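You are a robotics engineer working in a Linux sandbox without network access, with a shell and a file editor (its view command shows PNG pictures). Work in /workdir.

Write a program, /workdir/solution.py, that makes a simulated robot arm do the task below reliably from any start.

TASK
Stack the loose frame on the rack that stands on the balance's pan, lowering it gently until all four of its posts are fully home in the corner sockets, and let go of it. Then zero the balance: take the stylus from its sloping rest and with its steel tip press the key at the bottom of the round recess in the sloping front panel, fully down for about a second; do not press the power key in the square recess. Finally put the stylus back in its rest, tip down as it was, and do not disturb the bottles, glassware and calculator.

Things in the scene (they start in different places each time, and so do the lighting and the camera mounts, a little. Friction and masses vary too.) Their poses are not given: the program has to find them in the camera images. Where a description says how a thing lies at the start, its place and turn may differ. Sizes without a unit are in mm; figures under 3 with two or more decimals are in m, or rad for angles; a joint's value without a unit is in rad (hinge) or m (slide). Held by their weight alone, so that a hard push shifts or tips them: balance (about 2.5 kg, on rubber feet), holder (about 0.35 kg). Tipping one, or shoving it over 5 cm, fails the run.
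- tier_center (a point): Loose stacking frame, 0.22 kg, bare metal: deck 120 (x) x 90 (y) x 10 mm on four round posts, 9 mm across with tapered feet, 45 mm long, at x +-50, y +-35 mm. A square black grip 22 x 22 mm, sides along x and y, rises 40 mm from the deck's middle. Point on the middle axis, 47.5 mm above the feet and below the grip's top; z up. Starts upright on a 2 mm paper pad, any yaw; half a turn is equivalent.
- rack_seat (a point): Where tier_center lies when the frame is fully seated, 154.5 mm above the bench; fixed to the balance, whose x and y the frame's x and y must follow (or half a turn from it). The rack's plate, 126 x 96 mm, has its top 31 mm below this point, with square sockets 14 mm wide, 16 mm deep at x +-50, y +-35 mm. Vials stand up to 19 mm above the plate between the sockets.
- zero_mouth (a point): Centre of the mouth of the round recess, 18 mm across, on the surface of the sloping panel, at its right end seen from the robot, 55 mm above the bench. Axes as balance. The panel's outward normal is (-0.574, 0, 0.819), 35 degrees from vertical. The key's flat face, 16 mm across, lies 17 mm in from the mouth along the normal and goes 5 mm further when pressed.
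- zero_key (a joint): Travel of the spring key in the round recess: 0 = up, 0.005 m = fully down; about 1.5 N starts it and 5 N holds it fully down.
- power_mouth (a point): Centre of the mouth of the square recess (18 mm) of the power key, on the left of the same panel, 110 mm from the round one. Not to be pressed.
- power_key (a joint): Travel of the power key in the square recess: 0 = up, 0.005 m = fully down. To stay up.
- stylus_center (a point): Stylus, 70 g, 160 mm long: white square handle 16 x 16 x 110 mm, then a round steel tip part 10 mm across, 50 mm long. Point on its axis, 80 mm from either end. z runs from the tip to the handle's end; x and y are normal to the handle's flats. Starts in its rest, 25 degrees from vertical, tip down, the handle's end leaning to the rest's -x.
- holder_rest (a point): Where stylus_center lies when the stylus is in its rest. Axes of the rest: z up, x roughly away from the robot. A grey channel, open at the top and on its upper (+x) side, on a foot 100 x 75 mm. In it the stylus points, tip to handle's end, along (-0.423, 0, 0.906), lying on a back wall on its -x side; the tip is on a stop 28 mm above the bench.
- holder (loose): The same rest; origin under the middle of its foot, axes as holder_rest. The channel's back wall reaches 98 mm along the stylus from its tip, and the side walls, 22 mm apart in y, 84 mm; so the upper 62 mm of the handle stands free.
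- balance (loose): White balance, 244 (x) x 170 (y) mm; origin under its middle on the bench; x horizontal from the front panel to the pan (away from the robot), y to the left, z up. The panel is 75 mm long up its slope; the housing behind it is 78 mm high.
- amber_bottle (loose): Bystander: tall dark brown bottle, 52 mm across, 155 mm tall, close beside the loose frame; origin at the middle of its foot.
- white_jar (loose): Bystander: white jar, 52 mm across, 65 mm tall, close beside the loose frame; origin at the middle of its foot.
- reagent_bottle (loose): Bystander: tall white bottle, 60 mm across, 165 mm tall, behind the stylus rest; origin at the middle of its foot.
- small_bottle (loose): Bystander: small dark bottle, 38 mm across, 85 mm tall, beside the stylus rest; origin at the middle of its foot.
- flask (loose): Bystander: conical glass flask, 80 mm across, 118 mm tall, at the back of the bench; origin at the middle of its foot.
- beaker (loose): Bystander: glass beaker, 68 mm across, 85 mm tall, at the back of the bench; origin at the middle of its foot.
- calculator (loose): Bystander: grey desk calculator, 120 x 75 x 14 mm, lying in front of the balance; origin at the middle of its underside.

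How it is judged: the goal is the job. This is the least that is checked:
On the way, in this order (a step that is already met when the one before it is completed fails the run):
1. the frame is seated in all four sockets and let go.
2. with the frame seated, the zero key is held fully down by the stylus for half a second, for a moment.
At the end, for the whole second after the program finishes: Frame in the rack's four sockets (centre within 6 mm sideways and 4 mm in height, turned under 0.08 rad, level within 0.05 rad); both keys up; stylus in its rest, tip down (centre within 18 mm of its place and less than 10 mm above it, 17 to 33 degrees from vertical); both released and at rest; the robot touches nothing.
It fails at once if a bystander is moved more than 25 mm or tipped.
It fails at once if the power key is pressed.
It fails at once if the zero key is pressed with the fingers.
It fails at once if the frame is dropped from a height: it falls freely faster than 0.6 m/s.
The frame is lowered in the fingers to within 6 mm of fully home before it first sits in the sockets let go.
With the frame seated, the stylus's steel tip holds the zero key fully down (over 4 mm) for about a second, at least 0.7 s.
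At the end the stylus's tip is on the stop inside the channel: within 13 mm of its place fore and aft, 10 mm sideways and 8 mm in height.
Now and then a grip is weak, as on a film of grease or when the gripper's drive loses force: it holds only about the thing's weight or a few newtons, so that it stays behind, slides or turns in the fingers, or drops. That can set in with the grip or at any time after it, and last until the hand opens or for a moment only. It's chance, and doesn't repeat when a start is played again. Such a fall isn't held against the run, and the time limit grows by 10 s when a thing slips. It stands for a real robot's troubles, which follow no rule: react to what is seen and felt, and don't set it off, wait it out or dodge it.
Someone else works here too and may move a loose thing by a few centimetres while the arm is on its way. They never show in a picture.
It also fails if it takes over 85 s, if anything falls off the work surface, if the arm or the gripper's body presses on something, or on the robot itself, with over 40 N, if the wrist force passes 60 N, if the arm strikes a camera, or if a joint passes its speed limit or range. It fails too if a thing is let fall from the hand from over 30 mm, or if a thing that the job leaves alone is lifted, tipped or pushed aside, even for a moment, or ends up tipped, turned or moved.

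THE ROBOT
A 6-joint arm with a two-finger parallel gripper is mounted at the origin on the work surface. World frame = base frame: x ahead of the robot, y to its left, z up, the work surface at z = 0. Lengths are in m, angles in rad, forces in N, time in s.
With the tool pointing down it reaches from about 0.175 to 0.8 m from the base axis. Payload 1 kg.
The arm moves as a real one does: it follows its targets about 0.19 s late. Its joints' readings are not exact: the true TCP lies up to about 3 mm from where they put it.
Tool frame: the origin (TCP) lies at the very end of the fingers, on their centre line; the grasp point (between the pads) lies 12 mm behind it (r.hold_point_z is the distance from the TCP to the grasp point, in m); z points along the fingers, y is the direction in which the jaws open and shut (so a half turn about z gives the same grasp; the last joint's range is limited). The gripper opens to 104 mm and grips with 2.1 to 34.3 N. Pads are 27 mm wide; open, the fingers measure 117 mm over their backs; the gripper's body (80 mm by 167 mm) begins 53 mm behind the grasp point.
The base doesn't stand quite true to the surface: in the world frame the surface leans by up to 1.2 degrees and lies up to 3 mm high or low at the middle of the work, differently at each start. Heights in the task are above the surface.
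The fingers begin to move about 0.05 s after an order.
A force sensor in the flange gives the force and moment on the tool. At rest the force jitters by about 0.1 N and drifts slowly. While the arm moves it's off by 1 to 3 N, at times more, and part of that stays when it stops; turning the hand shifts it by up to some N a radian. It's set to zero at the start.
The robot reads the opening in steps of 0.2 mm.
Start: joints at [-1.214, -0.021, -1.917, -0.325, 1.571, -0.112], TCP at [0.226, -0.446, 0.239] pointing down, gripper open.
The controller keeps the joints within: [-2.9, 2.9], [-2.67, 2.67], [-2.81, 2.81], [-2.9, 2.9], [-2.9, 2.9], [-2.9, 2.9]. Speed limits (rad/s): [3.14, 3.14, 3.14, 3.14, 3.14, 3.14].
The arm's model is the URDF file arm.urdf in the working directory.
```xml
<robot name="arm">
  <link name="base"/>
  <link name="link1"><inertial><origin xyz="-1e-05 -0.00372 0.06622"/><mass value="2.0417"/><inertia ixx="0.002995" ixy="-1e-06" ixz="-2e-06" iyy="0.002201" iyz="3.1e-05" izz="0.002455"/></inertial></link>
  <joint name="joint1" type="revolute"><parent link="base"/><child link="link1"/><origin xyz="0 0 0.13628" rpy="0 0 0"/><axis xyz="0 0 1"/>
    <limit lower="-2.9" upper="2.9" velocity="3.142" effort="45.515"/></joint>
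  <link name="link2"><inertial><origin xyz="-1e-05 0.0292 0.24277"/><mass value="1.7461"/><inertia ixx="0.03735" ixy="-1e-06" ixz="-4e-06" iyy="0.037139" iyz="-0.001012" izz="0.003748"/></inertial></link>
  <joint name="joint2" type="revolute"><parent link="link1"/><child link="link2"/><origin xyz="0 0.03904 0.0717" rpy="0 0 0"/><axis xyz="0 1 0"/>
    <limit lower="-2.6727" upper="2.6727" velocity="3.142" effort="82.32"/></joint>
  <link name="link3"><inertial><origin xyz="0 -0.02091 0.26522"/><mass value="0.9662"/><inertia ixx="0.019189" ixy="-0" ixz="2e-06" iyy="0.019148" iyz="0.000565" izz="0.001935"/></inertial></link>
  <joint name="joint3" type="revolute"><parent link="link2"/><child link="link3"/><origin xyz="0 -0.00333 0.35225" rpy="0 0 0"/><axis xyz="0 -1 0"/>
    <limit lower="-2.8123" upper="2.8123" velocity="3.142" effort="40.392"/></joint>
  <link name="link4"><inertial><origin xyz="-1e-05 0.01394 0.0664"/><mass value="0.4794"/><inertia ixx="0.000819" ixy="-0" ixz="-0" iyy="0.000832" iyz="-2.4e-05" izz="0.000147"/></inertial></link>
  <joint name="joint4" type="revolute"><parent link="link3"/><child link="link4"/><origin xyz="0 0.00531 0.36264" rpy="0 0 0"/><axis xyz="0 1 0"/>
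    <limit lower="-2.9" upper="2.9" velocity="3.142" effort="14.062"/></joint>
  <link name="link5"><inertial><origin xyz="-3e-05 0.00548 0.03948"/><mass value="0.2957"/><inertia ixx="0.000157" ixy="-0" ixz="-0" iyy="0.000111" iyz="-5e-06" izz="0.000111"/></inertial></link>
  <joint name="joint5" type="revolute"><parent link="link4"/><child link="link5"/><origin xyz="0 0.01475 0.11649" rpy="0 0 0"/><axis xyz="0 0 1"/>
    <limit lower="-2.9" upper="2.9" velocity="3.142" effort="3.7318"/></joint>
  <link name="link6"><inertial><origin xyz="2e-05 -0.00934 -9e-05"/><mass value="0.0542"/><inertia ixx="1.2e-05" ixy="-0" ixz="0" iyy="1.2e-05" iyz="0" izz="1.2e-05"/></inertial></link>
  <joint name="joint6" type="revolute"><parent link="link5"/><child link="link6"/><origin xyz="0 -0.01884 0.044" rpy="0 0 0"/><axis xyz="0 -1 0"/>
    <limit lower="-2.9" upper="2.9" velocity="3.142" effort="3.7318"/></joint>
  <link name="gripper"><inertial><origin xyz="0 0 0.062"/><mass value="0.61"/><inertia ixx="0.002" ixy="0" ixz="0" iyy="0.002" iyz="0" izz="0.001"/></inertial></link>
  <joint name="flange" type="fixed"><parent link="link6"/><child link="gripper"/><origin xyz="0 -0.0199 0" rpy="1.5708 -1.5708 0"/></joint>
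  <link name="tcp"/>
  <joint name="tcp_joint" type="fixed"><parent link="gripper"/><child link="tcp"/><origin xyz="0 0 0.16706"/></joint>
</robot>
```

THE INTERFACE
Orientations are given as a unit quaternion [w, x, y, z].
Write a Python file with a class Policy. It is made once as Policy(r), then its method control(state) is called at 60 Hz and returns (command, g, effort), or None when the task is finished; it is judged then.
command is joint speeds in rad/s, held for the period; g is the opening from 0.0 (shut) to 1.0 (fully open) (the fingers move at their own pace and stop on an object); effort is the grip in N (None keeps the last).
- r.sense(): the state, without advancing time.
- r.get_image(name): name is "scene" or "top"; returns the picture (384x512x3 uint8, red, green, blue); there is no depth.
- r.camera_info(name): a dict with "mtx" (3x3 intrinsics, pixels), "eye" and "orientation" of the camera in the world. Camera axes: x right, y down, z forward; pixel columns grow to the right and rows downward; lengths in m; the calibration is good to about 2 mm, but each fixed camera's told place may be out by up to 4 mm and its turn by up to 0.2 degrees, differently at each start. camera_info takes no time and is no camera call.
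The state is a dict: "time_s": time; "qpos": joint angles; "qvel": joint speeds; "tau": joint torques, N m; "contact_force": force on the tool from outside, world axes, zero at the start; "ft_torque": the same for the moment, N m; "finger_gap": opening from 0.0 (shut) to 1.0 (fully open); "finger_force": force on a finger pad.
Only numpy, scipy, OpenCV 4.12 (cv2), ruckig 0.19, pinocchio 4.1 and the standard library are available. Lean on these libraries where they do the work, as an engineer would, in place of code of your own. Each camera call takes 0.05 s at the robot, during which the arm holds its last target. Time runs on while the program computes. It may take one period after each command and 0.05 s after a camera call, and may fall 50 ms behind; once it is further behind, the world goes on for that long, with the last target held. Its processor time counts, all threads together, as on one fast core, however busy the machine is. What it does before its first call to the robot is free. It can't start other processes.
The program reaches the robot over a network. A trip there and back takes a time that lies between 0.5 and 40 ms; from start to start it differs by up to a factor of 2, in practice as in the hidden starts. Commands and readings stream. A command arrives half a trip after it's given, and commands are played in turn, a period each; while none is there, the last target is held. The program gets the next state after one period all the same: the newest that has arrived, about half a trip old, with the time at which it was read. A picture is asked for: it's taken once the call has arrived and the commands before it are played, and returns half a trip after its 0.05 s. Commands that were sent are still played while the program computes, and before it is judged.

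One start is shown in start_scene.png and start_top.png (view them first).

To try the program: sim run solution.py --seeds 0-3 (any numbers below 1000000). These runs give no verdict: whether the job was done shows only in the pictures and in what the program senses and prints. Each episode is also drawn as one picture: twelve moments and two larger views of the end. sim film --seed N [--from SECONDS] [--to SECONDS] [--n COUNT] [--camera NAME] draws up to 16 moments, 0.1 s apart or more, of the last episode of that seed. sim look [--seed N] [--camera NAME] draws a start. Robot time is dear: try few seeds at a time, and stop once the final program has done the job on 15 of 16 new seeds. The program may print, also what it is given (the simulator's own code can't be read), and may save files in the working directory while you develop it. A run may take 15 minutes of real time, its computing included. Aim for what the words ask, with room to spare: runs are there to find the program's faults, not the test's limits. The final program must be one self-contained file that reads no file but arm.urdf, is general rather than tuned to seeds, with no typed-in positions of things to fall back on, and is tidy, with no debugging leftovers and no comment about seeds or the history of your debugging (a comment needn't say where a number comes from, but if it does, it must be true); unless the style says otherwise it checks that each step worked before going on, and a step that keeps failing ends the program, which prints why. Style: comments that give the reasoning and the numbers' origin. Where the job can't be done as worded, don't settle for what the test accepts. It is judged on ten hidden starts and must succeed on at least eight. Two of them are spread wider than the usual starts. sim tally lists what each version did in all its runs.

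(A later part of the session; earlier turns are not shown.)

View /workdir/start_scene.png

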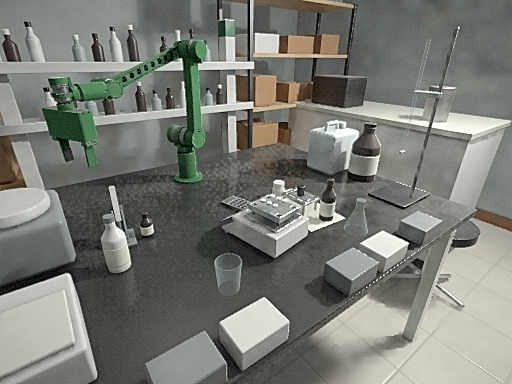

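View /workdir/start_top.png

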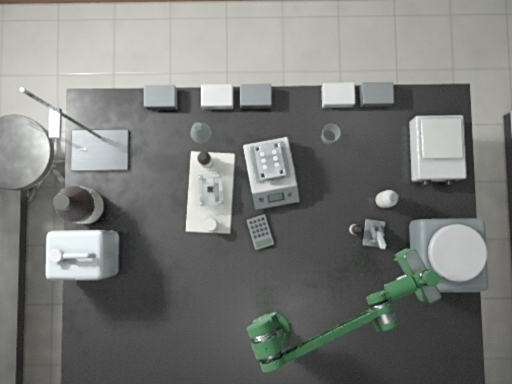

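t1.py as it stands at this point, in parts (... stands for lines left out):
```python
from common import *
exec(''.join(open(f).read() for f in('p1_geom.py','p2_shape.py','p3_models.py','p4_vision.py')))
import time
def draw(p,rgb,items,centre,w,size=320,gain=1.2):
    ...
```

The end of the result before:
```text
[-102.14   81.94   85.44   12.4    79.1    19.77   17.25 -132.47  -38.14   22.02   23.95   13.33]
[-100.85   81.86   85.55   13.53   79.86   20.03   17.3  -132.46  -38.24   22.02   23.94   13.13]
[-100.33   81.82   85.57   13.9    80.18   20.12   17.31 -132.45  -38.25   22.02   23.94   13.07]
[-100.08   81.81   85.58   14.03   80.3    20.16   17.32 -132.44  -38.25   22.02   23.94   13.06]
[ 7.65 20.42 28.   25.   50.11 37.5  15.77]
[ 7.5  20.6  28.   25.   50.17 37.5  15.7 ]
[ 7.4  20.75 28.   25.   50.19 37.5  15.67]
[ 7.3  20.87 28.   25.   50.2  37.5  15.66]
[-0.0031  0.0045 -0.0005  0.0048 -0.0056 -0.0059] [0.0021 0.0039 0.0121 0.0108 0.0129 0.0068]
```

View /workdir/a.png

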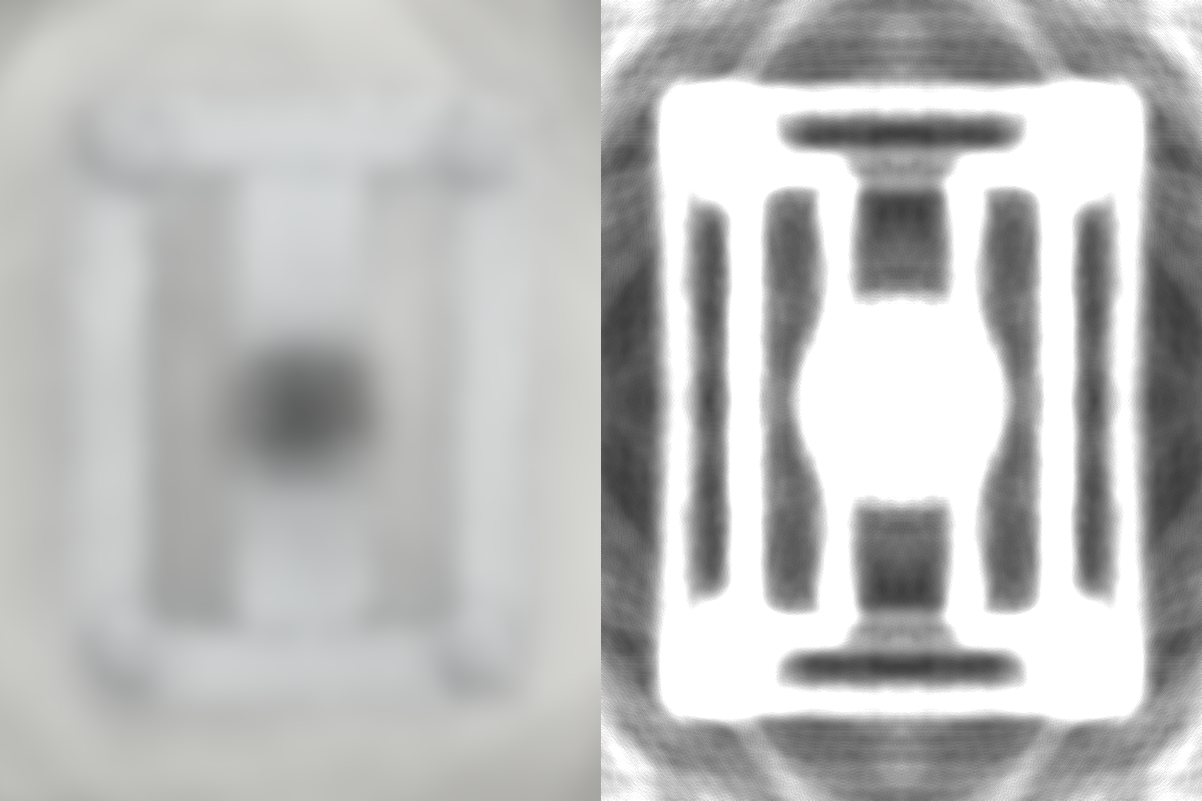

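```bash
cd /workdir; cat > p3_models.py <<'E'

# Sizes are the task's; those it does not give were measured in the two cameras' pictures.
CORNERS = [(x, y) for x in (-50, 50) for y in (-35, 35)]

# The balance's origin is taken on the bench under the rack's middle.
PLATE_Z = 123.5
SOCKET_DEPTH = 16 * MM
SEAT = pose((0, 0, PLATE_Z * MM - SOCKET_DEPTH))  # the frame's feet on the sockets' floors
PANEL = pose((-132.3 * MM, 0, 55 * MM), pitch=-np.radians(35))  # z is the outward normal
ZERO_MOUTH = PANEL @ pose((0, -55 * MM, 0))
KEY_BOTTOM = 22 * MM  # 17 mm to the key's face and 5 mm of travel
BALANCE = (Shape()
           .prism(rectangle(-100, 82, -85.3, 85.3), 11.7, 78, 1)
           .prism(rectangle(-63, 63, -48, 48), PLATE_Z - 18, PLATE_Z)
           .prism(rectangle(-65, 65, -65, 65), 78, 86)
           .prism(rectangle(-37.5, 30, -85, 85), -25, -0.5, T=PANEL)
           .mark(rectangle(-38, 38, -85, 85), 0, 1, PANEL, sides=[3])
           .mark(square(0, 55, 18), 0, -1, PANEL)
           .mark(circle(0, -55, 18), 0, -1, PANEL))
for corner in CORNERS:  # the rims catch the light, so the dark patches seem 2 mm lower
    BALANCE.mark(square(*corner, 13.2), PLATE_Z, -1, weight=2, sink=2)
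for vial in [(x, y) for x in (-24, 0, 24) for y in (-22, 22)]:
    BALANCE.mark(circle(*vial, 17.3), PLATE_Z + 18, 1, weight=0.5)

# The frame's origin is between its feet. Its metal may look brighter or darker than what is behind.
FRAME = (Shape()
         .prism(rectangle(-60, 60, -45, 45), 45, 55, 0)
         .prism(square(0, 0, 22), 55, 95, -1, weight=4))
for slot in (-22, 22):  # the deck's two slots tell its x from its y
    FRAME.mark(rectangle(-46, 46, slot - 9, slot + 9), 55, 0, weight=0.5, sides=[0, 2])
for corner in CORNERS:
    FRAME.prism(circle(*corner, 9), 2, 45, 0, ends=(False, False))
AMBER_BOTTLE = Shape().mark(circle(0, 0, 50), 90, -1)  # its dark shoulder, from above

# The stylus's origin is its tip; the rest's is under the middle of its foot.
STYLUS = (Shape()
          .prism(square(0, 0, 16), 50, 160, 1)
          .prism(circle(0, 0, 10), 0, 50, 0, weight=0.3, ends=(True, False)))
IN_REST = pose((21 * MM, 0, 28 * MM), pitch=-np.radians(25))
REST = (Shape()
        .prism(rectangle(-50, 50, -37.5, 37.5), 0, 7.5, 1)
        .prism(rectangle(-13, -9, -15, 15), -5, 98, T=IN_REST))
FULL_REST = (Shape()
             .prism(rectangle(-50, 50, -37.5, 37.5), 0, 7.5, 1)
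             .prism(square(0, 0, 16), 50, 160, 1, IN_REST, weight=2))

# The hand, in tool axes, serves to correct the cameras. From above its grey lid and the wrist's
# round cap are sharpest, from the side its green box. Both have a bracket on the -x side.
BACKWARD = pose(pitch=np.pi)
HAND_SEEN = {
    "top": (Shape()
            .mark(rectangle(-19.5, 19.5, -79.5, 79.5), 167, 1, BACKWARD)
            .mark(circle(0, 0, 43, 16), 254, 0, BACKWARD)
            .prism(circle(0, 0, 54), -253, -168)),
    "scene": (Shape()
              .prism(rectangle(-22, 22, -81.5, 81.5), -164, -81, 0, ends=(False, True))
              .mark(rectangle(-22, 22, -81.5, 81.5), 164.2, 0, BACKWARD)
              .prism(circle(0, 0, 50), -254, -166)
              .prism(rectangle(-58, -22, -16, 16), -105, -62))}
HAND = (Shape()
        .prism(rectangle(-23, 23, -82, 82), -167, -70)
        .prism(circle(0, 0, 50), -254, -167)
        .prism(rectangle(-58, -22, -16, 16), -105, -62))
FINGER = Shape().prism(rectangle(-13.5, 13.5, -4, 4), -70, 0)
# Rough hulls of the arm's links, by joint number, in the joints' axes.
LINKS = {2: Shape().prism(rectangle(-35, 35, -40, 65), -40, 390),
         3: Shape().prism(rectangle(-25, 25, -45, 10), -35, 390),
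         4: Shape().prism(circle(0, 14, 56), -30, 140).prism(rectangle(-30, 30, -110, 30), -30, 30)}
E
python3 - <<'E'
s=open('p2_shape.py').read()
s=s.replace('''def circle(x, y, across):
    a = (np.arange(8) + 0.5) * np.pi / 4
    return np.c_[np.cos(a), np.sin(a)] * 0.52 * across + [x, y]''','''def circle(x, y, across, sides=8):
    a = (np.arange(sides) + 0.5) * 2 * np.pi / sides
    return np.c_[np.cos(a), np.sin(a)] * across / (1 + np.cos(np.pi / sides)) + [x, y]''')
s=s.replace('''weight=1.0, sides=None):
        """A flat patch that faces +z; `sides` picks the sides that show."""
        corners, out = self._ring(outline, z, T)''','''weight=1.0, sides=None):
        """A flat patch that faces +z; `sides` picks the sides that show."""
        corners, out = self._ring(outline, z, T)''')
s=s.replace("self.solids.append((normals, np.sum(normals * np.vstack([low, high[0], low[0]]), 1)))","self.solids.append((normals, np.sum(normals * np.vstack([low, high[0], low[0]]), 1), np.vstack([low, high])))")
s=s.replace("for normals, offsets in self.solids","for normals, offsets, _ in self.solids")
open('p2_shape.py','w').write(s)
s=open('p3_models.py').read()
s=s.replace("PLATE_Z, -1, weight=2, sink=2)","PLATE_Z - 2, -1, weight=2)").replace("PLATE_Z - 18, PLATE_Z)","PLATE_Z - 18, PLATE_Z - 2)")
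open('p3_models.py','w').write(s)
E
cat > p4_vision.py <<'E'

# ---------------------------------------------------------------- vision

class Camera:
    """A fixed camera whose told pose is corrected from sightings of the hand."""
    # Spread of the told pose (up to 4 mm and 0.2 degrees), with the arm's own errors on top.
    DOUBT = np.array([3 * MM] * 3 + [0.0025] * 3)

    def __init__(self, info):
        self.K = np.array(info["mtx"])
        self.told = pose(info["eye"])
        self.told[:3, :3] = Rotation.from_quat(np.roll(info["orientation"], -1)).as_matrix()
        self.T = self.told
        self.sightings = []

    @property
    def eye(self):
        return self.T[:3, 3]

    def project(self, points, T=None):
        T = self.T if T is None else T
        p = (points - T[:3, 3]) @ (T[:3, :3] @ self.K.T)
        return p[..., :2] / p[..., 2:]

    def learn(self, point, pixel):
        """The newest sighting counts most: it was made where the work is."""
        self.sightings.append((point, pixel))
        points, pixels = (np.array(column) for column in zip(*self.sightings))
        weights = np.r_[np.full(2 * len(points) - 2, 3.0), 8, 8]
        x, _ = solve(lambda x: (self.project(points, nudge(self.told, x)) - pixels).ravel(),
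                     weights, np.zeros(6), self.DOUBT, 1.5 if len(points) > 2 else 10)
        self.T = nudge(self.told, x)


class Picture:
    """A grey image (the cameras blur colour), with the arm's parts that stood in the way."""

    def __init__(self, camera, rgb, blockers):
        self.camera, self.blockers = camera, blockers
        self.grey = cv2.cvtColor(rgb.astype(np.float32), cv2.COLOR_RGB2GRAY)

    def free(self, blockers=()):
        """1 where no blocker covers the image, else 0."""
        mask = np.ones_like(self.grey)
        for shape, T in [*self.blockers, *blockers]:
            for _, _, corners in shape.solids:
                pixels = self.camera.project(apply(T, corners)).round().astype(np.int32)
                cv2.fillConvexPoly(mask, cv2.convexHull(pixels), 0)
        return cv2.erode(mask, np.ones((3, 3)))


def sample(image, pixels, interpolation=cv2.INTER_CUBIC):
    return cv2.remap(image, pixels.astype(np.float32), None, interpolation, borderMode=cv2.BORDER_REPLICATE)


def edge_normals(project, rows, points, T):
    """Pixels of the edge points, unit normals pointing out of the part, and the tangents per mm."""
    pixels = project(points)
    along, out = (project(points + MM * rows[:, k:k + 3] @ T[:3, :3].T) - pixels for k in (3, 6))
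    normals = unit(along)[:, ::-1] * [1, -1]
    return pixels, normals * np.where(np.sum(normals * out, 1) < 0, -1, 1)[:, None], along


def match_edges(picture, shape, T, reach, shift, blockers):
    """Look across each of the shape's edges, up to `reach` pixels, for a step in the image.

    Returns the edge points (shape's axes), the pixels found, the normals, each match's
    weight, and the weight it would have if it were perfectly clear.
    """
    rows, points = shape.outline(T, picture.camera.eye, [*picture.blockers, *blockers])
    if not len(rows):
        return np.zeros((0, 3)), np.zeros((0, 2)), np.zeros((0, 2)), np.zeros(0), np.zeros(0)
    pixels, normals, along = edge_normals(picture.camera.project, rows, points, T)
    pixels += shift
    steps = np.arange(-reach - 1, reach + 1.01, 0.5)
    grid = pixels[:, None] + steps[:, None] * normals[:, None]
    profile = sum(sample(picture.grey, grid + k * unit(along)[:, None]) for k in (-0.7, 0, 0.7)) / 3
    fall = profile[:, :-2] - profile[:, 2:]
    tone = rows[:, 15:16]
    fall = np.where(tone == 0, abs(fall), tone * fall)
    before, mid, after = fall[:, :-2], fall[:, 1:-1], fall[:, 2:]
    peaks = np.where((mid > before) & (mid >= after), mid, 0).clip(0)
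    pick = np.arange(len(rows)), np.argmax(peaks * np.exp(-0.5 * (steps[2:-2] / reach) ** 2), 1)
    curve = np.minimum(before[pick] - 2 * mid[pick] + after[pick], -1e-6)
    offset = steps[2:-2][pick[1]] + (0.25 * (before[pick] - after[pick]) / curve).clip(-0.25, 0.25)
    # An edge seen end-on covers few pixels, and a step under 8 grey levels may be noise.
    full = rows[:, 16] * (np.linalg.norm(along, axis=1) * Shape.SPACING / MM / 1.5).clip(0, 1)
    full *= np.all((pixels > 3) & (pixels < np.array(picture.grey.shape[::-1]) - 4), 1)
    clear = peaks[pick] ** 2 / (peaks[pick] ** 2 + 8.0 ** 2)
    return rows[:, :3], pixels + offset[:, None] * normals, normals, full * clear, full


def solve(residuals, weights, x, sigma, width):
    """Gauss-Newton steps on pixel residuals, with a Cauchy loss and the prior x ~ N(0, sigma)."""
    r = residuals(x)
    J = np.stack([(residuals(x + 1e-5 * e) - r) / 1e-5 for e in np.eye(len(x))], 1) * sigma
    for _ in range(5):
        w = weights / (1 + (r / width) ** 2)
        step = -np.linalg.solve(J.T @ (J * w[:, None]) + np.eye(len(x)), J.T @ (w * r) + x / sigma)
        x, r = x + step * sigma, r + J @ step
    return x, r


def fit(pictures, parts, sigma, reaches=(3, 2, 1.5, 1), blockers=()):
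    """Fit shapes to the pictures' edges. `parts` are (shape, function from parameters to pose).

    Each picture may also shift by a fraction of a pixel, for what is left of its camera's error.
    Returns the poses, and per part and picture the share of the visible edges that was found.
    """
    n = len(sigma)
    sigma = np.r_[sigma, np.full(2 * len(pictures), 0.4)]
    x = np.zeros(len(sigma))
    for reach in reaches:
        poses = [place(x) for _, place in parts]
        matches = {(i, k): match_edges(picture, shape, poses[i], reach, x[n:].reshape(-1, 2)[k],
                                       [*blockers, *((parts[j][0], poses[j]) for j in range(len(parts)) if j != i)])
                   for i, (shape, _) in enumerate(parts) for k, picture in enumerate(pictures)}

        def residuals(x):
            moved, shifts = [place(x) for _, place in parts], x[n:].reshape(-1, 2)
            return np.concatenate([
                np.sum((pictures[k].camera.project(apply(moved[i], points)) + shifts[k] - found) * normals, 1)
                for (i, k), (points, found, normals, _, _) in matches.items()])

        weights, full = (np.concatenate([m[column] for m in matches.values()]) for column in (3, 4))
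        x, r = solve(residuals, weights, x, sigma, 0.35 * reach)
    source = np.repeat(np.arange(len(matches)), [len(m[0]) for m in matches.values()])
    found, visible = (np.bincount(source, w, len(matches)) for w in (weights * (abs(r) < 0.7), full))
    return [place(x) for _, place in parts], (found / (visible + 3)).reshape(len(parts), -1)


def refine(pictures, things, **options):
    """Fit each (shape, pose, doubt); the doubt is in the pose's own axes: 3 shifts, 3 turns."""
    parts = [(shape, lambda x, T=T, i=i: nudge(T, x[6 * i:6 * i + 6])) for i, (shape, T, _) in enumerate(things)]
    return fit(pictures, parts, np.concatenate([doubt for _, _, doubt in things]), **options)


def agreement(picture, shape, T, poses, blockers):
    """How well the picture's edges agree with the shape in each of many poses near T."""
    rows, points = shape.outline(T, picture.camera.eye, blockers)
    if not len(rows):
        return np.zeros(len(poses))
    _, normals, along = edge_normals(picture.camera.project, rows, points, T)
    pixels = picture.camera.project(rows[:, :3] @ poses[:, :3, :3].transpose(0, 2, 1) + poses[:, None, :3, 3])
    fall = sample(picture.grey, pixels - normals / 2) - sample(picture.grey, pixels + normals / 2)
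    fall = np.where(rows[:, 15] == 0, abs(fall), rows[:, 15] * fall)
    weights = rows[:, 16] * np.linalg.norm(along, axis=1)
    # Saturating at 25 grey levels keeps one glint from outvoting the rest.
    return (fall / (abs(fall) + 25)) @ weights / (weights.sum() + 1)


def search(picture, shape, middle, span, turns, count=1, blockers=()):
    """The best (score, pose) pairs of a shape that is slid and turned on the level about `middle`.

    The picture is redrawn in plan at the height of each edge point, which takes out the
    parallax; the score is the mean agreement of the picture's edges with the shape's.
    """
    cell, camera, layers, free = 3 * MM, picture.camera, {}, picture.free(blockers)
    nx, ny = (int(s / cell) for s in span)
    rim = int(np.linalg.norm(shape.rows[:, :3] @ middle[:2, :3].T, axis=1).max() / cell) + 2
    plan = np.stack(np.meshgrid(np.arange(-nx - rim, nx + rim + 1), np.arange(-ny - rim, ny + rim + 1),
                                indexing="ij"), -1) * cell + middle[:2, 3]

    def response(level, sector, signed):
        if level not in layers:
            pixels = camera.project(np.dstack([plan, np.full(plan.shape[:2], level * 0.01)]))
            gx, gy = (cv2.Sobel(sample(picture.grey, pixels), cv2.CV_32F, k, 1 - k, scale=1 / 8) for k in (0, 1))
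            scale = sample(free, pixels, cv2.INTER_NEAREST) / (np.hypot(gx, gy) + 5)
            layers[level] = gx * scale, gy * scale
        if (level, sector, signed) not in layers:
            (gx, gy), c, s = layers[level], float(np.cos(sector * np.pi / 8)), float(np.sin(sector * np.pi / 8))
            across = -(gx * c + gy * s)
            layers[level, sector, signed] = (across if signed else abs(across)) - 0.7 * abs(gy * c - gx * s)
        return layers[level, sector, signed]

    poses, scores = [], []
    for turn in turns:
        T = pose(middle[:3, 3], turn) @ shifted(middle, -middle[:3, 3])
        rows, points = shape.outline(T, camera.eye)

        def in_plan(p):
            scale = (points[:, 2:] - camera.eye[2]) / (p[:, 2:] - camera.eye[2])
            return (camera.eye + (p - camera.eye) * scale)[:, :2]

        _, normals, along = edge_normals(in_plan, rows, points, T)
        normals *= np.where(rows[:, 15:16] < 0, -1, 1)
        sectors = np.round(np.arctan2(normals[:, 1], normals[:, 0]) * 8 / np.pi).astype(int) % 16
        cells = np.round((points[:, :2] - middle[:2, 3]) / cell).astype(int) + rim
        weights = rows[:, 16] * (np.linalg.norm(along, axis=1) / MM).clip(0, 1)
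        score = np.zeros((2 * nx + 1, 2 * ny + 1), np.float32)
        for (i, j), z, sector, tone, w in zip(cells, points[:, 2], sectors, rows[:, 15], weights / weights.sum()):
            window = response(round(z / 0.01), sector, tone != 0)[i:i + 2 * nx + 1, j:j + 2 * ny + 1]
            cv2.scaleAdd(window, w, score, score)
        poses.append(T)
        scores.append(score)
    scores, best = np.array(scores), []
    for _ in range(count):
        k, i, j = np.unravel_index(scores.argmax(), scores.shape)
        best.append((float(scores[k, i, j]), shifted(poses[k], [(i - nx) * cell, (j - ny) * cell, 0])))
        scores[:, max(i - 7, 0):i + 8, max(j - 7, 0):j + 8] = -1
    return best


def find(picture, shape, middle, span, turns, bonus=lambda picture, T: 0, blockers=()):
    """The best (score, pose): a wide search, then a finer one about each of its best places."""
    places = search(picture, shape, middle, span, turns, 5 if max(span) > 0.1 else 2, blockers)
    finer = [search(picture, shape, T, (0.013, 0.013), np.arange(-2, 3) * 0.045, 1, blockers)[0] for _, T in places]
    return max(((score + bonus(picture, T), T) for score, T in finer), key=lambda pair: pair[0])


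def dark_grip(picture, T):
    """Tells the frame from the calculator, whose outline and rows of keys look much the same."""
    spots = [(0, 0, 85)] + [(x, y, 55) for x in (-53, -35, 35, 53) for y in (0, 38, -38)]
    grey = sample(picture.grey, picture.camera.project(apply(T, np.array(spots) * MM))[None])[0]
    return 0.4 * float(np.clip(1 - grey[0] / np.median(grey[1:]), -0.5, 0.45))

E
cat > p5_arm.py <<'E'

# ---------------------------------------------------------------- the arm

DT = 1 / 60
FULL_OPENING = 104 * MM


class Failed(Exception):
    """A step did not work."""


class Lost(Failed):
    """The fingers no longer hold the thing."""


class Arm:
    """Motions are generators that yield one joint speed command per period."""

    def __init__(self):
        self.model = pin.buildModelFromUrdf("arm.urdf")
        self.data = self.model.createData()
        self.tcp = self.model.getFrameId("tcp")
        self.state = self.q = None  # q is the running joint target
        self.opening, self.effort = 1.0, None
        self.width = None  # of the thing in the fingers
        self.forces = deque(maxlen=12)
        self.zero = np.zeros(3)

    def update(self, state):
        self.state = state
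        self.forces.append(np.array(state["contact_force"]))
        if self.q is None:
            self.q = np.array(state["qpos"])

    def forward(self, q):
        pin.framesForwardKinematics(self.model, self.data, q)
        return self.data.oMf[self.tcp].homogeneous.copy()

    def inverse(self, T):
        """Joints for a tool pose, on the arm's present branch."""
        q = self.q.copy()
        for _ in range(60):
            now = self.forward(q)
            error = np.r_[T[:3, 3] - now[:3, 3], pin.log3(T[:3, :3] @ now[:3, :3].T)]
            if abs(error).max() < 1e-6:
                q[5] = wrap(q[5])
                if np.all(abs(q) < self.model.upperPositionLimit - 0.03):
                    return q
                break
            J = pin.computeFrameJacobian(self.model, self.data, q, self.tcp, pin.LOCAL_WORLD_ALIGNED)
            step = np.linalg.solve(J, error)
            q += step * min(1, 0.3 / abs(step).max())
        raise Failed(f"the pose at {T[:3, 3].round(3)} is out of reach")

    @property
    def tool(self):
        return self.forward(np.array(self.state["qpos"]))

    @property
    def target(self):
        return self.forward(self.q)

    @property
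    def gap(self):
        return self.state["finger_gap"] * FULL_OPENING

    @property
    def force(self):
        return np.mean(list(self.forces)[-3:], 0) - self.zero

    def tare(self):
        """The sensor's offset changes with every move and turn, so each contact is felt from a new zero."""
        self.zero = np.mean(self.forces, 0)

    def bodies(self):
        """The links, the hand and the fingers as (shape, pose)."""
        tool = self.tool
        links = [(shape, self.data.oMi[joint].homogeneous.copy()) for joint, shape in LINKS.items()]
        fingers = [(FINGER, tool @ pose((0, side * (self.gap / 2 + 4 * MM), 0))) for side in (-1, 1)]
        return links, [(HAND, tool), *fingers]

    def step(self, q):
        speed = np.clip((q - self.q) / DT, -2.5, 2.5)  # the joints' limit is 3.14 rad/s
        self.q = self.q + speed * DT
        yield speed
        if self.width and self.gap < self.width - 6 * MM:
            self.width = None
            raise Lost("it slipped out of the fingers")

    def wait(self, seconds):
        for _ in range(round(seconds / DT)):
            yield from self.step(self.q)

    def settle(self):
        """Wait out the arm's lag."""
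        yield from self.wait(0.2)
        for _ in range(40):
            if abs(np.array(self.state["qvel"])).max() < 0.008:
                break
            yield from self.step(self.q)

    @staticmethod
    def _profile(length, speed, acceleration):
        """Shares of a path, one per period, on a jerk-limited profile."""
        request, trajectory = InputParameter(1), Trajectory(1)
        request.target_position = [length]
        request.max_velocity, request.max_acceleration = [speed], [acceleration]
        request.max_jerk = [acceleration * 10]
        Ruckig(1).calculate(request, trajectory)
        return [trajectory.at_time(t)[0][0] / length for t in np.arange(DT, trajectory.duration + DT, DT)]

    def swing(self, T):
        """A long move in joint space, softer with a thing in the fingers."""
        start, change = self.q, self.inverse(T) - self.q
        length = max(abs(change * [1, 1, 1, 0.7, 0.7, 0.5]).max(), 1e-6)  # the wrist may turn faster
        for share in self._profile(length, *((0.8, 2.0) if self.width else (1.1, 3.5))):
            yield from self.step(start + share * change)

    def line(self, T, speed=0.25, limit=None):
        """A straight move; with a force `limit` it backs off and fails on meeting something."""
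        start = self.target
        change = np.r_[start[:3, :3].T @ (T[:3, 3] - start[:3, 3]), pin.log3(start[:3, :3].T @ T[:3, :3])]
        length = max(np.linalg.norm(change[:3]), 0.2 * np.linalg.norm(change[3:]), 1e-6)
        self.inverse(T)
        for share in self._profile(length, speed, 1.0):
            yield from self.step(self.inverse(nudge(start, share * change)))
            if limit and np.linalg.norm(self.force) > limit:
                back = shifted(self.tool, -8 * MM * unit(T[:3, 3] - start[:3, 3]))
                for _ in range(20):
                    yield from self.step(self.inverse(back))
                raise Failed("the hand met something on its way")

    def rise(self, height):
        if self.target[2, 3] < height:
            yield from self.line(shifted(self.target, Z * (height - self.target[2, 3])))

    def push(self, direction, reach, force, speed, dwell):
        """Creep along `direction`, giving way to side forces, until `force` has been held for `dwell` s.

        Returns whether it was; it gives up at `reach` from the start.
        """
        start, offset, held = self.target, np.zeros(3), 0.0
        for _ in range(round((reach / speed + 4) / DT)):
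            along = -self.force @ direction
            side = self.force + along * direction
            # With 0.2 s of lag the gains must stay low for the loop to be calm against a hard stop.
            velocity = direction * np.clip(speed * (1 - along / force), -speed, speed) * (0.3 if held else 1)
            velocity += unit(side) * np.clip(np.linalg.norm(side) - 0.8, 0, 4) * 1.0 * MM
            offset = offset + velocity * DT
            if offset @ direction > reach:
                return False
            yield from self.step(self.inverse(shifted(start, offset)))
            held = held + DT if along > 0.75 * force else 0.0
            if held >= dwell:
                return True
        return False

    def open(self, gap):
        self.width, self.opening = None, gap / FULL_OPENING
        for _ in range(60):
            if abs(self.gap - gap) < 4 * MM:
                break
            yield from self.step(self.q)

    def grip(self, width):
        """Close on a thing of known width, with the full force for the most friction."""
        self.opening, self.effort = 0.0, 34.0
        gaps = deque(maxlen=8)
        for tick in range(90):
            yield from self.step(self.q)
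            gaps.append(self.gap)
            if tick > 20 and max(gaps) - min(gaps) < 0.3 * MM:
                break
        if abs(self.gap - width) > 3 * MM:
            raise Failed(f"the fingers closed to {self.gap / MM:.0f} mm, not {width / MM:.0f} mm")
        self.width = width

E
cat > p6_task.py <<'E'

# ---------------------------------------------------------------- the job

DOWN = np.diag([1.0, -1.0, -1.0, 1.0])  # tool axes, pointing down, in a standing thing's axes
WORK_AREA = pose((0.5, 0, 0)), (0.3, 0.6)  # middle and half sizes of the searched part of the bench
CLEAR = 0.19  # above the bottles (165 mm) and the bench's lean
# The fingertips stop 8 mm above the deck, so the pads cover most of the grip.
FRAME_GRASP = pose((0, 0, 63 * MM)) @ DOWN
# The stylus is taken with the hand upright, 117 mm from its tip: the pads' corners clear the rest's
# back wall, and the hand need lean only 10 degrees at the key, where the arm is folded up tight.
STYLUS_GRASP = pose((0, 0, 117 * MM), pitch=np.radians(25)) @ DOWN @ pose((0, 0, 11.5 * MM))
STANDING = np.array([8 * MM, 8 * MM, 3 * MM, 0.003, 0.003, 0.05])  # doubt about a thing on the bench
HELD = np.array([3 * MM, 0.7 * MM, 3 * MM, 0.005, 0.02, 0.008])  # tool axes: the pads fix three freedoms


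class Policy:
    def __init__(self, r):
        self.r, self.arm = r, Arm()
        self.cameras = self.top = self.pictures = None
        self.bench = np.eye(4)
        self.balance = self.frame = self.rest = None
        self.held = None  # pose of the held thing in tool axes
        self.steps = self.job()

    def control(self, state):
        self.arm.update(state)
        try:
            return next(self.steps), self.arm.opening, self.arm.effort
        except StopIteration:
            return None
        except Failed as failure:
            print(f"Stopped: {failure}")
            return None

    def job(self):
        yield from self.survey()
        yield from self.retry("stacking the frame", self.stack_frame)
        yield from self.retry("zeroing the balance", self.zero_balance)
        yield from self.retry("putting the stylus back", self.return_stylus)
        print("Done: frame seated, balance zeroed, stylus in its rest.")

    def retry(self, name, step, tries=5):
        for attempt in range(tries):
            try:
                return (yield from step(attempt))
            except Failed as failure:
                reason = failure
                print(f"{self.arm.state['time_s']:.1f} s, {name}: {failure}")
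        raise Failed(f"{name} failed {tries} times; the last time {reason}")

    # ------------------------------------------------------------ looking

    def look(self, sight=True):
        """Take both pictures with the arm at rest, and correct the cameras by the hand in them."""
        arm = self.arm
        yield from arm.settle()
        self.cameras = self.cameras or {name: Camera(self.r.camera_info(name)) for name in HAND_SEEN}
        images = {name: self.r.get_image(name) for name in self.cameras}
        yield from arm.wait(2 * DT)
        links, hand = arm.bodies()
        self.pictures = [Picture(self.cameras[name], image, links + hand) for name, image in images.items()]
        self.top = self.pictures[0]
        if sight:
            for name, picture in zip(images, self.pictures):
                self.sight_hand(picture, HAND_SEEN[name], links)

    def sight_hand(self, picture, shape, links):
        camera, tool, offset = picture.camera, self.arm.tool, np.zeros(3)
        for size in (1.5 * MM, 0.3 * MM):
            offsets = offset + np.mgrid[-8:9, -8:9].reshape(2, -1).T * size @ camera.T[:3, :2].T
            poses = np.tile(tool, (len(offsets), 1, 1))
            poses[:, :3, 3] += offsets
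            scores = agreement(picture, shape, tool, poses, links)
            offset = offsets[scores.argmax()]
        if scores.max() > 0.3:  # a true match scores 0.35 to 0.7
            point = apply(tool, (0, 0, -0.15))
            camera.learn(point, camera.project(point + offset))

    def on_bench(self, T, bench=None, lift=0.0):
        """The pose of a thing that stands on the bench where T is."""
        bench = self.bench if bench is None else bench
        local = inv(bench) @ T
        return bench @ pose((*local[:2, 3], lift), yaw_of(local))

    def survey(self):
        yield from self.look()
        middle, span = WORK_AREA
        facing = np.arange(-0.8, 0.81, 0.08)  # the balance and the rest face the robot
        found = {"balance": find(self.top, BALANCE, middle, span, facing),
                 "rest": find(self.top, FULL_REST, middle, span, facing)}
        found["frame"] = find(self.top, FRAME, middle, span, np.arange(0, np.pi, 0.09), dark_grip,
                              [(BALANCE, found["balance"][1])])
        for name, (score, _) in found.items():
            if score < 0.33:
                raise Failed(f"the {name} is not to be seen")
        self.balance, self.rest, self.frame = (T for _, T in found.values())
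        self.first_look = self.pictures, self.balance, self.rest
        self.level_bench()

    def level_bench(self):
        """Fit the bench's height and lean to the first pictures, in which the arm hides nothing."""
        pictures, balance, rest = self.first_look

        def bench(x):
            return nudge(WORK_AREA[0], np.r_[0, 0, x[:3], 0])

        def standing(T, k):
            return lambda x: self.on_bench(T @ pose((x[k], x[k + 1], 0), x[k + 2]), bench(x))

        (balance, rest), _ = fit(pictures, [(BALANCE, standing(balance, 3)), (FULL_REST, standing(rest, 6))],
                                 [3 * MM, 0.012, 0.012] + [0.01, 0.01, 0.05] * 2, reaches=(3, 3, 2, 1.5, 1))
        self.bench = balance

    def viewpoint(self, T, height, short=0.14):
        """A hand pose from which, in the top picture, the hand stays `short` of the thing at T."""
        eye, place = self.cameras["top"].eye, T[:3, 3]
        seen = place * (1 - short / np.linalg.norm(place[:2]))
        lid = height + 0.167
        x, y, _ = eye + (seen - eye) * (eye[2] - lid) / (eye[2] - seen[2])
        scale = max(1, 0.3 / np.hypot(x, y))  # any nearer, the arm is folded up
        return pose((x * scale, y * scale, height), np.arctan2(y, x)) @ DOWN

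    def relocate(self, name, shape, T, blockers=()):
        """Find a thing that stands near T, where someone may have moved it."""
        score, T = find(self.top, shape, self.on_bench(T), (0.07, 0.07), np.arange(-6, 7) * 0.07, blockers=blockers)
        if score < 0.25:
            raise Failed(f"the {name} is not to be seen")
        return self.on_bench(T)

    def check_unmoved(self, name, shape, T, blockers=()):
        """A last look before closing in, at as much of the thing as the hand leaves in view."""
        yield from self.look(sight=False)
        there = search(self.top, shape, T, (0.004, 0.004), (-0.03, 0, 0.03), blockers=blockers)[0][0]
        best, _ = search(self.top, shape, T, (0.06, 0.06), np.arange(-4, 5) * 0.07, blockers=blockers)[0]
        if best > 1.25 * there + 0.04:
            raise Failed(f"the {name} has been moved")

    def find_held(self, shape):
        """The held thing's rough pose: it may have slid in the pads, or turned about their axis."""
        tool = self.arm.tool
        pads = tool @ pose((0, 0, self.r.hold_point_z * -1))
        T = tool @ self.held
        slides = [pose((x, 0, z)) for x in np.arange(-9, 10, 3) * MM for z in np.arange(-12, 37, 3) * MM]
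        best = (-1, T)
        for turn in np.arange(-0.6, 0.61, 0.04):
            poses = pads @ np.array(slides) @ pose(pitch=turn) @ inv(pads) @ T
            middle = pads @ pose(pitch=turn) @ inv(pads) @ T
            scores = sum(agreement(p, shape, middle, poses, p.blockers) for p in self.pictures)
            scores -= 0.03 * np.tanh(abs(turn) / 0.1 + np.linalg.norm(np.array(slides)[:, :3, 3], axis=1) / 0.01)
            if scores.max() > best[0]:
                best = scores.max(), poses[scores.argmax()]
        return best[1]

    def measure(self, shape, name, goal_shape, goal, blockers=()):
        """Measure the held thing and its goal in the same pictures, so that the cameras' errors cancel."""
        held = self.find_held(shape)
        goal = self.relocate(name, goal_shape, goal, [(shape, held), *blockers])
        pads = self.arm.tool @ pose((0, 0, -self.r.hold_point_z))
        parts = [(shape, lambda x: nudge(pads, x[:6]) @ inv(pads) @ held), (goal_shape, lambda x: nudge(goal, x[6:12]))]
        (held, goal), quality = fit(self.pictures, parts, np.r_[HELD, STANDING], (2, 2, 1.5, 1), blockers)
        if quality.max(1).min() < 0.3:
            raise Failed(f"the pictures do not show the held thing and the {name} clearly")
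        self.held = inv(self.arm.tool) @ held
        return goal

    def hand_for(self, T):
        """The tool pose that puts the held thing at T."""
        return T @ inv(self.held)

    # ------------------------------------------------------------ the frame

    def stack_frame(self, attempt):
        if not self.arm.width:
            yield from self.take_frame()
        yield from self.seat_frame(attempt)

    def take_frame(self):
        arm = self.arm
        yield from arm.open(70 * MM) if arm.opening == 0 else ()
        yield from arm.rise(CLEAR + 0.03)
        yield from arm.swing(self.viewpoint(self.frame, CLEAR + 0.04))
        yield from self.look()
        self.level_bench()
        score, frame = find(self.top, FRAME, self.on_bench(self.frame, lift=2 * MM), (0.11, 0.11),
                            np.arange(0, np.pi, 0.09), dark_grip)
        if score < 0.4:
            raise Failed("the frame is not to be seen standing")
        (self.frame,), _ = refine([self.top], [(FRAME, self.on_bench(frame, lift=2 * MM), STANDING / [1, 1, 9, 9, 9, 1])],
                                  reaches=(1.5, 1, 1))
        grasp = self.frame_grasp()
        arm.opening = 70 * MM / FULL_OPENING
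        yield from arm.swing(shifted(grasp, Z * (CLEAR - grasp[2, 3])))
        yield from self.check_unmoved("frame", FRAME, self.frame)
        yield from self.take(grasp, 22 * MM, self.frame)
        yield from arm.line(shifted(grasp, 0.02 * Z), 0.06)

    def frame_grasp(self):
        """Of the four ways to take the grip, one that keeps the hand's long body off the amber bottle."""
        _, bottle = search(self.top, AMBER_BOTTLE, self.frame, (0.2, 0.2), [0], blockers=[(FRAME, self.frame)])[0]

        def cost(quarter):
            grasp = self.frame @ pose(yaw=quarter * np.pi / 2) @ FRAME_GRASP
            x, y, _ = abs(apply(inv(grasp), bottle[:3, 3]))
            room = np.hypot(max(x - 0.058, 0), max(y - 0.084, 0)) - 0.014  # the neck is at the body's height
            wrist = abs(wrap(yaw_of(grasp) - np.arctan2(grasp[1, 3], grasp[0, 3])))
            # Jaws along the frame's y leave its ends in the top camera's view.
            return wrist + 2 * (quarter % 2) + 500 * max(0.015 - room, 0), grasp

        return min(map(cost, range(4)), key=lambda pair: pair[0])[1]

    def take(self, grasp, width, thing):
        """Go down onto a thing and grip it; slowly over the last part, where the fingers pass it."""
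        arm = self.arm
        arm.tare()
        yield from arm.line(shifted(grasp, 0.055 * Z), 0.2, limit=12)
        yield from arm.line(grasp, 0.06, limit=7)
        yield from arm.settle()
        yield from arm.grip(width)
        self.held = inv(arm.tool) @ thing
        # The pads square the thing up and centre it.
        self.held = inv(grasp) @ thing

    def seat(self):
        """The frame's seated pose, the way round that turns the wrist least."""
        return min((self.balance @ SEAT @ pose(yaw=turn) for turn in (0, np.pi)),
                   key=lambda T: abs(wrap(yaw_of(self.hand_for(T)) - 0.3)))

    def seat_frame(self, attempt):
        arm = self.arm
        yield from arm.rise(CLEAR + 0.063)
        # In front of the balance the frame shows against the dark bench and hides nothing of the rack.
        front = shifted(self.seat(), -0.245 * self.balance[:3, 0])
        yield from arm.swing(self.hand_for(shifted(front, Z * (CLEAR - front[2, 3]))))
        yield from self.look()
        self.level_bench()
        self.balance = self.measure(FRAME, "balance", BALANCE, self.balance)
        arm.q = np.array(arm.state["qpos"])
        seat, up = self.hand_for(self.seat()), self.balance[:3, 2]
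        yield from arm.line(shifted(seat, 0.05 * up))  # the feet pass 15 mm above the vials
        yield from self.check_unmoved("balance", BALANCE, self.balance, [(FRAME, arm.tool @ self.held)])
        arm.tare()
        yield from arm.line(shifted(seat, (SOCKET_DEPTH + 6 * MM) * up), 0.05, limit=6)
        yield from arm.settle()
        arm.tare()
        touched = yield from arm.push(-up, SOCKET_DEPTH + 12 * MM, 4.0, 8 * MM, 0.3)
        short = (arm.tool[:3, 3] - seat[:3, 3]) @ up
        if not touched or short > 6 * MM:
            raise Failed(f"the frame stopped {short / MM:.0f} mm short of home")
        yield from arm.open(60 * MM)
        self.frame = self.balance @ SEAT
        yield from arm.line(shifted(seat, 0.075 * up))

    # ------------------------------------------------------------ the stylus

    def take_stylus(self):
        arm = self.arm
        yield from arm.open(60 * MM)
        yield from arm.rise(CLEAR + 0.04)
        yield from arm.swing(self.viewpoint(self.rest, CLEAR + 0.04, 0.16))
        yield from self.look()
        rest = self.relocate("stylus", FULL_REST, self.rest)
        (self.rest,), _ = refine(self.pictures, [(FULL_REST, rest, STANDING)])
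        stylus = self.rest @ IN_REST
        grasp = stylus @ STYLUS_GRASP
        yield from arm.swing(shifted(grasp, 0.085 * Z))
        yield from self.check_unmoved("stylus", FULL_REST, self.rest)
        yield from self.take(grasp, 16 * MM, stylus)
        # Along the channel until the tip is off its stop; straight up then leads away from the back wall.
        yield from arm.line(shifted(grasp, 0.02 * stylus[:3, 2] + 2 * MM * stylus[:3, 0]), 0.06)

    def zero_balance(self, attempt):
        arm = self.arm
        if not arm.width:
            yield from self.take_stylus()
            yield from arm.rise(CLEAR + 0.1)
            before = self.hand_for(self.balance @ ZERO_MOUTH @ pose((0, 0, 0.07)))
            yield from arm.swing(shifted(before, Z * (arm.target[2, 3] - before[2, 3])))
        yield from arm.line(self.hand_for(self.balance @ ZERO_MOUTH @ pose((0, 0, 0.07))))
        yield from self.look()
        self.balance = self.measure(STYLUS, "balance", BALANCE, self.balance, [(FRAME, self.frame)])
        mouth = self.balance @ ZERO_MOUTH
        out = mouth[:3, 2]
        arm.tare()
        yield from arm.line(self.hand_for(shifted(mouth, 6 * MM * out)), 0.08, limit=6)
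        yield from arm.settle()
        arm.tare()
        pressed = yield from arm.push(-out, KEY_BOTTOM + 14 * MM, 8.0, 12 * MM, 1.0)
        depth = (mouth[:3, 3] - (arm.tool @ self.held)[:3, 3]) @ out
        yield from arm.line(shifted(arm.target, (depth + 0.03) * out), 0.08)
        if not pressed or depth < KEY_BOTTOM - 6 * MM:
            raise Failed(f"the tip stopped {depth / MM:.0f} mm into the recess")

    def return_stylus(self, attempt):
        arm = self.arm
        if arm.width:
            yield from arm.rise(CLEAR + 0.1)
            yield from arm.swing(self.viewpoint(self.rest, CLEAR + 0.1, 0.2))
            yield from self.look()
            self.rest = self.measure(STYLUS, "rest", REST, self.rest)
            home = self.rest @ IN_REST @ pose((1.5 * MM, 0, 0))
            axis = home[:3, 2]
            above = self.hand_for(shifted(home, 0.05 * axis + 0.07 * Z))
            yield from arm.swing(shifted(above, Z * (arm.target[2, 3] - above[2, 3])))
            yield from arm.line(above)
            yield from self.check_unmoved("rest", REST, self.rest, [(STYLUS, arm.tool @ self.held)])
            arm.tare()
            yield from arm.line(self.hand_for(shifted(home, 0.042 * axis)), 0.08, limit=5)
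            yield from arm.settle()
            arm.tare()
            touched = yield from arm.push(-axis, 0.05, 2.5, 14 * MM, 0.15)
            short = ((arm.tool @ self.held)[:3, 3] - home[:3, 3]) @ axis
            if short > 8 * MM:
                raise Failed(f"the stylus stopped {short / MM:.0f} mm short of the stop")
            yield from arm.open(60 * MM)
        yield from arm.rise(CLEAR + 0.04)
        yield from arm.swing(self.viewpoint(self.rest, CLEAR + 0.04, 0.16))
        yield from self.look()
        self.relocate("stylus", FULL_REST, self.rest)
E
sed -i '1i from collections import deque\n' p1_geom.py
cat > devtail.py <<'E'


import pickle as _pk, time as _tm, os as _os
_Base=Policy
_LOG=dict(ticks=[],looks=[],ev=[],fits=[]);_P=[None]
def _ev(*a):
    s='%.2f '%_P[0].arm.state['time_s']+' '.join(str(np.round(x,4)) if isinstance(x,(float,np.ndarray,np.floating)) else str(x) for x in a);_LOG['ev'].append(s)
def _pz(T): return np.r_[T[:3,3]*1e3,pin.rpy.matrixToRpy(T[:3,:3])*1e3].round(1)
np.set_printoptions(suppress=True,linewidth=200)
_fit=fit
def fit(pictures,parts,*a,**k):
    out=_fit(pictures,parts,*a,**k)
    nm=[[n for n,v in globals().items() if v is p[0]][0] for p in parts]
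    _ev('fit',*[f'{n} {_pz(T)} q{q.round(2)}' for n,T,q in zip(nm,*out)])
    if pictures[0] is _P[0].top: _LOG['fits'].append((len(_LOG['looks'])-1,nm,out[0],[p.camera.T for p in _P[0].pictures]))
    return out
_search=search
def search(p,sh,m,span,*a,**k):
    o=_search(p,sh,m,span,*a,**k)
    if span[0] in(.004,.06): _ev('  chk',o[0][0],(o[0][1]-m)[:2,3]*1e3)
    return o
_find=find
def find(*a,**k):
    o=_find(*a,**k);_ev('find',o[0],_pz(o[1]),'moved',(o[1]-a[2])[:2,3]*1e3);return o
def _wrapgen(cls,name):
    f=getattr(cls,name)
    def g(s,*a,**k):
        _ev('>',name)
        r=yield from f(s,*a,**k)
        A=_P[0].arm;_ev('<',name,r,'tool',_pz(A.tool),'F',A.force,'gap',A.gap*1e3,float(A.state['finger_force']));return r
    setattr(cls,name,g)
for n in('push','grip'):_wrapgen(Arm,n)
class _R:
    def __init__(s,r): s.r=r;s.hold_point_z=r.hold_point_z;s.camera_info=r.camera_info;s.im={}
    def get_image(s,n): s.im[n]=s.r.get_image(n);return s.im[n]
class Policy(_Base):
    def __init__(s,r): _P[0]=s;super().__init__(_R(r))
    def look(s,*a,**k):
        yield from super().look(*a,**k)
        _LOG['looks'].append(dict(st=s.arm.state,im=dict(s.r.im),T=[p.camera.T for p in s.pictures],held=s.held,balance=s.balance,rest=s.rest,frame=s.frame,bench=s.bench));_ev('look',len(_LOG['looks'])-1)
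    def sight_hand(s,p,*a):
        c=p.camera;T=c.T;n=len(c.sightings);super().sight_hand(p,*a)
        _ev('  sight',*([c.sightings[-1][1]-c.project(c.sightings[-1][0],X) for X in(T,c.T)] if len(c.sightings)>n else ['none']))
    def measure(s,*a,**k):
        h=s.held;o=super().measure(*a,**k);_ev('held',_pz(inv(h)@s.held));return o
    def control(s,st):
        try:o=super().control(st)
        except Exception:
            import traceback;traceback.print_exc();print(traceback.format_exc());o=None
        _LOG['ticks'].append((st,s.arm.q.copy(),s.arm.zero.copy(),s.arm.opening))
        if o is None or st['time_s']>84:
            _LOG['info']={n:s.r.camera_info(n) for n in('top','scene')}
            tag='%.4f'%_LOG['info']['top']['eye'][0]+'%.4f'%_LOG['info']['top']['eye'][1];print('log',tag);_pk.dump(_LOG,open('logs/'+tag+'.pkl','wb'));return None
        return o
E
cat > build.sh <<'E'
cat p0_head.py p1_geom.py p2_shape.py p3_models.py p4_vision.py p5_arm.py p6_task.py > solution.py; cat solution.py devtail.py > dev.py
E
touch p0_head.py; mkdir -p logs; sh build.sh
cat > ev.py <<'E'
import pickle,sys,glob,os
f=sorted(glob.glob('logs/*%s*.pkl'%(sys.argv[1] if sys.argv[1:] else '')),key=os.path.getmtime)[-1]
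print('\n'.join(pickle.load(open(f,'rb'))['ev']))
E
sim run dev.py --seeds 0 --film; python3 ev.py
```

```text
seed 0: ran (62.57 s, 1.76 s of it while the program computed)
  peaks (forces smoothed over 0.04 s; joint_speed as a share of its limit): {'wrist_N': 14.52, 'joint_speed': 0.67}
  printed:
    4.5 s, stacking the frame: the frame has been moved
    8.4 s, stacking the frame: the frame has been moved
    12.3 s, stacking the frame: the frame has been moved
    Done: frame seated, balance zeroed, stylus in its rest.
    log 0.3524-0.0149
seed 0 drawn, picture: /workdir/pics/film_28_0.png
1 run
0.35   sight [-0.6023 -0.6023] [-0.0238 -0.0252]
0.35   sight [-1.5941 -2.8693] [-0.0454 -0.1453]
0.35 look 0
0.35 find 0.6393 [ 611. -147.    0.    0.    0. -240.] moved [ 111. -147.]
0.35 find 0.5098 [ 428.  258.    0.    0.    0. -400.] moved [-72. 258.]
0.35 find 0.6519 [ 398. -309.    0.    0.   -0. 1260.] moved [-102. -309.]
0.35 fit BALANCE [ 610.1 -144.2   -0.1   10.     5.  -216.8] q[0.95 0.83] FULL_REST [ 426.2  258.2    4.7    9.1    6.4 -365.4] q[0.76 0.65]
2.57   sight [ 0.0995 -0.4977] [ 0.0157 -0.1493]
2.57   sight [-0.3847 -0.    ] [-0.1423 -0.0607]
2.57 look 1
2.57 fit BALANCE [ 609.5 -143.7   -0.7    9.4    6.5 -216.4] q[0.95 0.85] FULL_REST [ 425.6  258.8    4.3    8.3    7.8 -366.4] q[0.77 0.65]
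2.57 find 0.6637 [ 395.  -306.     0.4    7.3   -8.7 1304.9] moved [-3.  3.]
2.57 fit FRAME [ 394.5 -307.     0.5    7.    -8.9 1290.6] q[0.58]
4.48 look 2
4.48   chk 0.1027 [0. 3.]
4.48   chk 0.1796 [-9. 42.]
6.55   sight [ 0.     -0.0996] [ 0.0052 -0.0947]
6.55   sight [-0.0958 -0.0958] [-0.0919 -0.0638]
6.55 look 3
6.55 fit BALANCE [ 609.5 -143.7   -0.8    9.3    6.5 -216.4] q[0.95 0.85] FULL_REST [ 425.6  258.8    4.2    8.2    7.8 -366. ] q[0.76 0.64]
6.55 find 0.6706 [ 394.5 -307.     0.4    7.1   -8.9 1290.6] moved [0. 0.]
6.55 fit FRAME [ 394.5 -307.1    0.4    7.1   -8.8 1285.4] q[0.6]
8.38 look 4
8.38   chk 0.1058 [0. 3.]
8.38   chk 0.1723 [-9. 42.]
10.48   sight [-0.0996 -0.0996] [-0.0525 -0.0806]
10.48   sight [-0.0958  0.    ] [-0.078  -0.0172]
10.48 look 5
10.48 fit BALANCE [ 609.5 -143.7   -0.8    9.3    6.5 -216.4] q[0.95 0.85] FULL_REST [ 425.6  258.7    4.2    8.2    7.8 -366.4] q[0.76 0.65]
10.48 find 0.662 [ 394.5 -307.1    0.4    7.1   -8.9 1285.4] moved [0. 0.]
10.48 fit FRAME [ 394.5 -307.3    0.4    7.2   -8.8 1283.6] q[0.58]
12.31 look 6
12.31   chk 0.0981 [0. 3.]
12.31   chk 0.177 [-12.  42.]
14.37   sight [ 0.1991 -0.0996] [ 0.108  -0.0792]
14.37   sight [ 0.9582 -0.0958] [ 0.5843 -0.0586]
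14.37 look 7
14.37 fit BALANCE [ 608.9 -144.    -0.7    9.4    6.1 -216.4] q[0.95 0.85] FULL_REST [ 425.   258.4    4.3    8.4    7.4 -365.9] q[0.77 0.65]
14.37 find 0.6746 [ 394.5 -307.3    0.4    6.7   -9.  1283.6] moved [0. 0.]
14.37 fit FRAME [ 394.3 -307.     0.4    6.7   -9.  1283.3] q[0.57]
16.20 look 8
16.20   chk 0.1108 [0. 3.]
16.20   chk 0.1744 [-12.  42.]
18.30 > grip
18.70 < grip None tool [  395.7  -310.8    65.7 -3141.1     3.2 -1856.9] F [ 0.4215 -0.2775  0.6073] gap 21.9048 33.9984
22.10   sight [-0.1006 -0.6038] [-0.0454 -0.3948]
22.10   sight [-0.6838 -0.0977] [-0.2712 -0.0755]
22.10 look 9
22.10 fit BALANCE [ 608.9 -143.7   -1.4    7.4    8.3 -216.2] q[0.94 0.86] FULL_REST [ 424.9  258.9    3.4    6.1    9.3 -364.3] q[0.74 0.65]
22.10 find 0.6121 [ 608.  -144.    -1.4    7.2    8.5 -194.9] moved [-3.  3.]
22.10 fit FRAME [ 372.6  -90.2  190.4    2.5    3.3 2898.4] q[0.92 0.76] BALANCE [ 608.7 -143.8   -1.5    6.9    7.8 -214.8] q[0.94 0.85]
22.10 held [ 2.7 -0.1 -2.5 -0.  -5.5 -0.9]
24.27 look 10
24.27   chk 0.1889 [0. 3.]
24.27   chk 0.1625 [0. 0.]
25.29 > push
28.66 < push True tool [  613.   -145.9   172.8 -3134.7    -2.6  -213.6] F [-1.0661  0.0541  5.9062] gap 21.9048 34.0041
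31.43   sight [-0.2975 -0.7934] [-0.1902 -0.4935]
31.43   sight [ 0.972 -0.486] [ 0.4899 -0.291 ]
31.43 look 11
31.43 find 0.4991 [ 422.   258.     3.4    5.7    9.5 -374.9] moved [-6.  0.]
31.43 fit FULL_REST [ 423.2  258.2    3.7    6.2    8.8 -356.4] q[0.76 0.58]
32.98 look 12
32.98   chk 0.2504 [ 0. -3.]
32.98   chk 0.2403 [ 0. -3.]
34.88 > grip
35.26 < grip None tool [  397.1   267.    126.4 -3135.7     8.5  -352.3] F [0.3293 0.1505 0.2305] gap 15.8095 33.9765
39.83   sight [-0.5813 -0.3875] [-0.4552 -0.3687]
39.83   sight [0.2866 0.4776] [0.2887 0.3063]
39.83 look 13
39.83 find 0.3673 [ 608.7 -143.8   -1.4    7.4    8.3 -214.8] moved [0. 0.]
39.83 fit STYLUS [ 428.2 -161.4  114.7    7.9 -601.7 -219. ] q[0.77 0.81] BALANCE [ 607.2 -144.    -1.3    7.2    8.6 -218.1] q[0.95 0.85]
39.83 held [ 0.8  0.1  2.8 -0.   1.5 -0.2]
41.35 > push
47.12 < push True tool [  415.3  -158.8   119.4 -3135.2  -169.8  -220.8] F [-3.4778  0.7476  7.6027] gap 15.8095 33.977
50.73   sight [ 0.2071 -0.4142] [ 0.067  -0.2842]
50.73   sight [ 0.4134 -0.9921] [ 0.3    -0.6235]
50.73 look 14
50.73 find 0.7794 [ 423.2  258.2    3.4    6.1    9.2 -356.4] moved [0. 0.]
50.73 fit STYLUS [ 323.5  132.   195.     0.4 -436.3  387.4] q[0.59 0.81] REST [ 423.   258.5    6.6    6.1    9.1 -358.9] q[0.93 0.47]
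50.73 held [-1.1  0.1 -3.1  0.3 -1.5  0.2]
53.10 look 15
53.10   chk 0.4185 [0. 0.]
53.10   chk 0.4076 [0. 0.]
54.63 > push
58.37 < push True tool [  400.9   266.7   127.4 -3132.7     6.2  -358.4] F [-2.0933 -0.2444  6.1883] gap 15.8095 33.9769
61.13   sight [-0.0992 -0.1984] [-0.0514 -0.1878]
61.13   sight [ 0.3241 -0.4861] [ 0.288  -0.4402]
61.13 look 16
61.13 find 0.4823 [ 426.   258.5    3.4    6.1    9.3 -403.9] moved [3. 0.]
```

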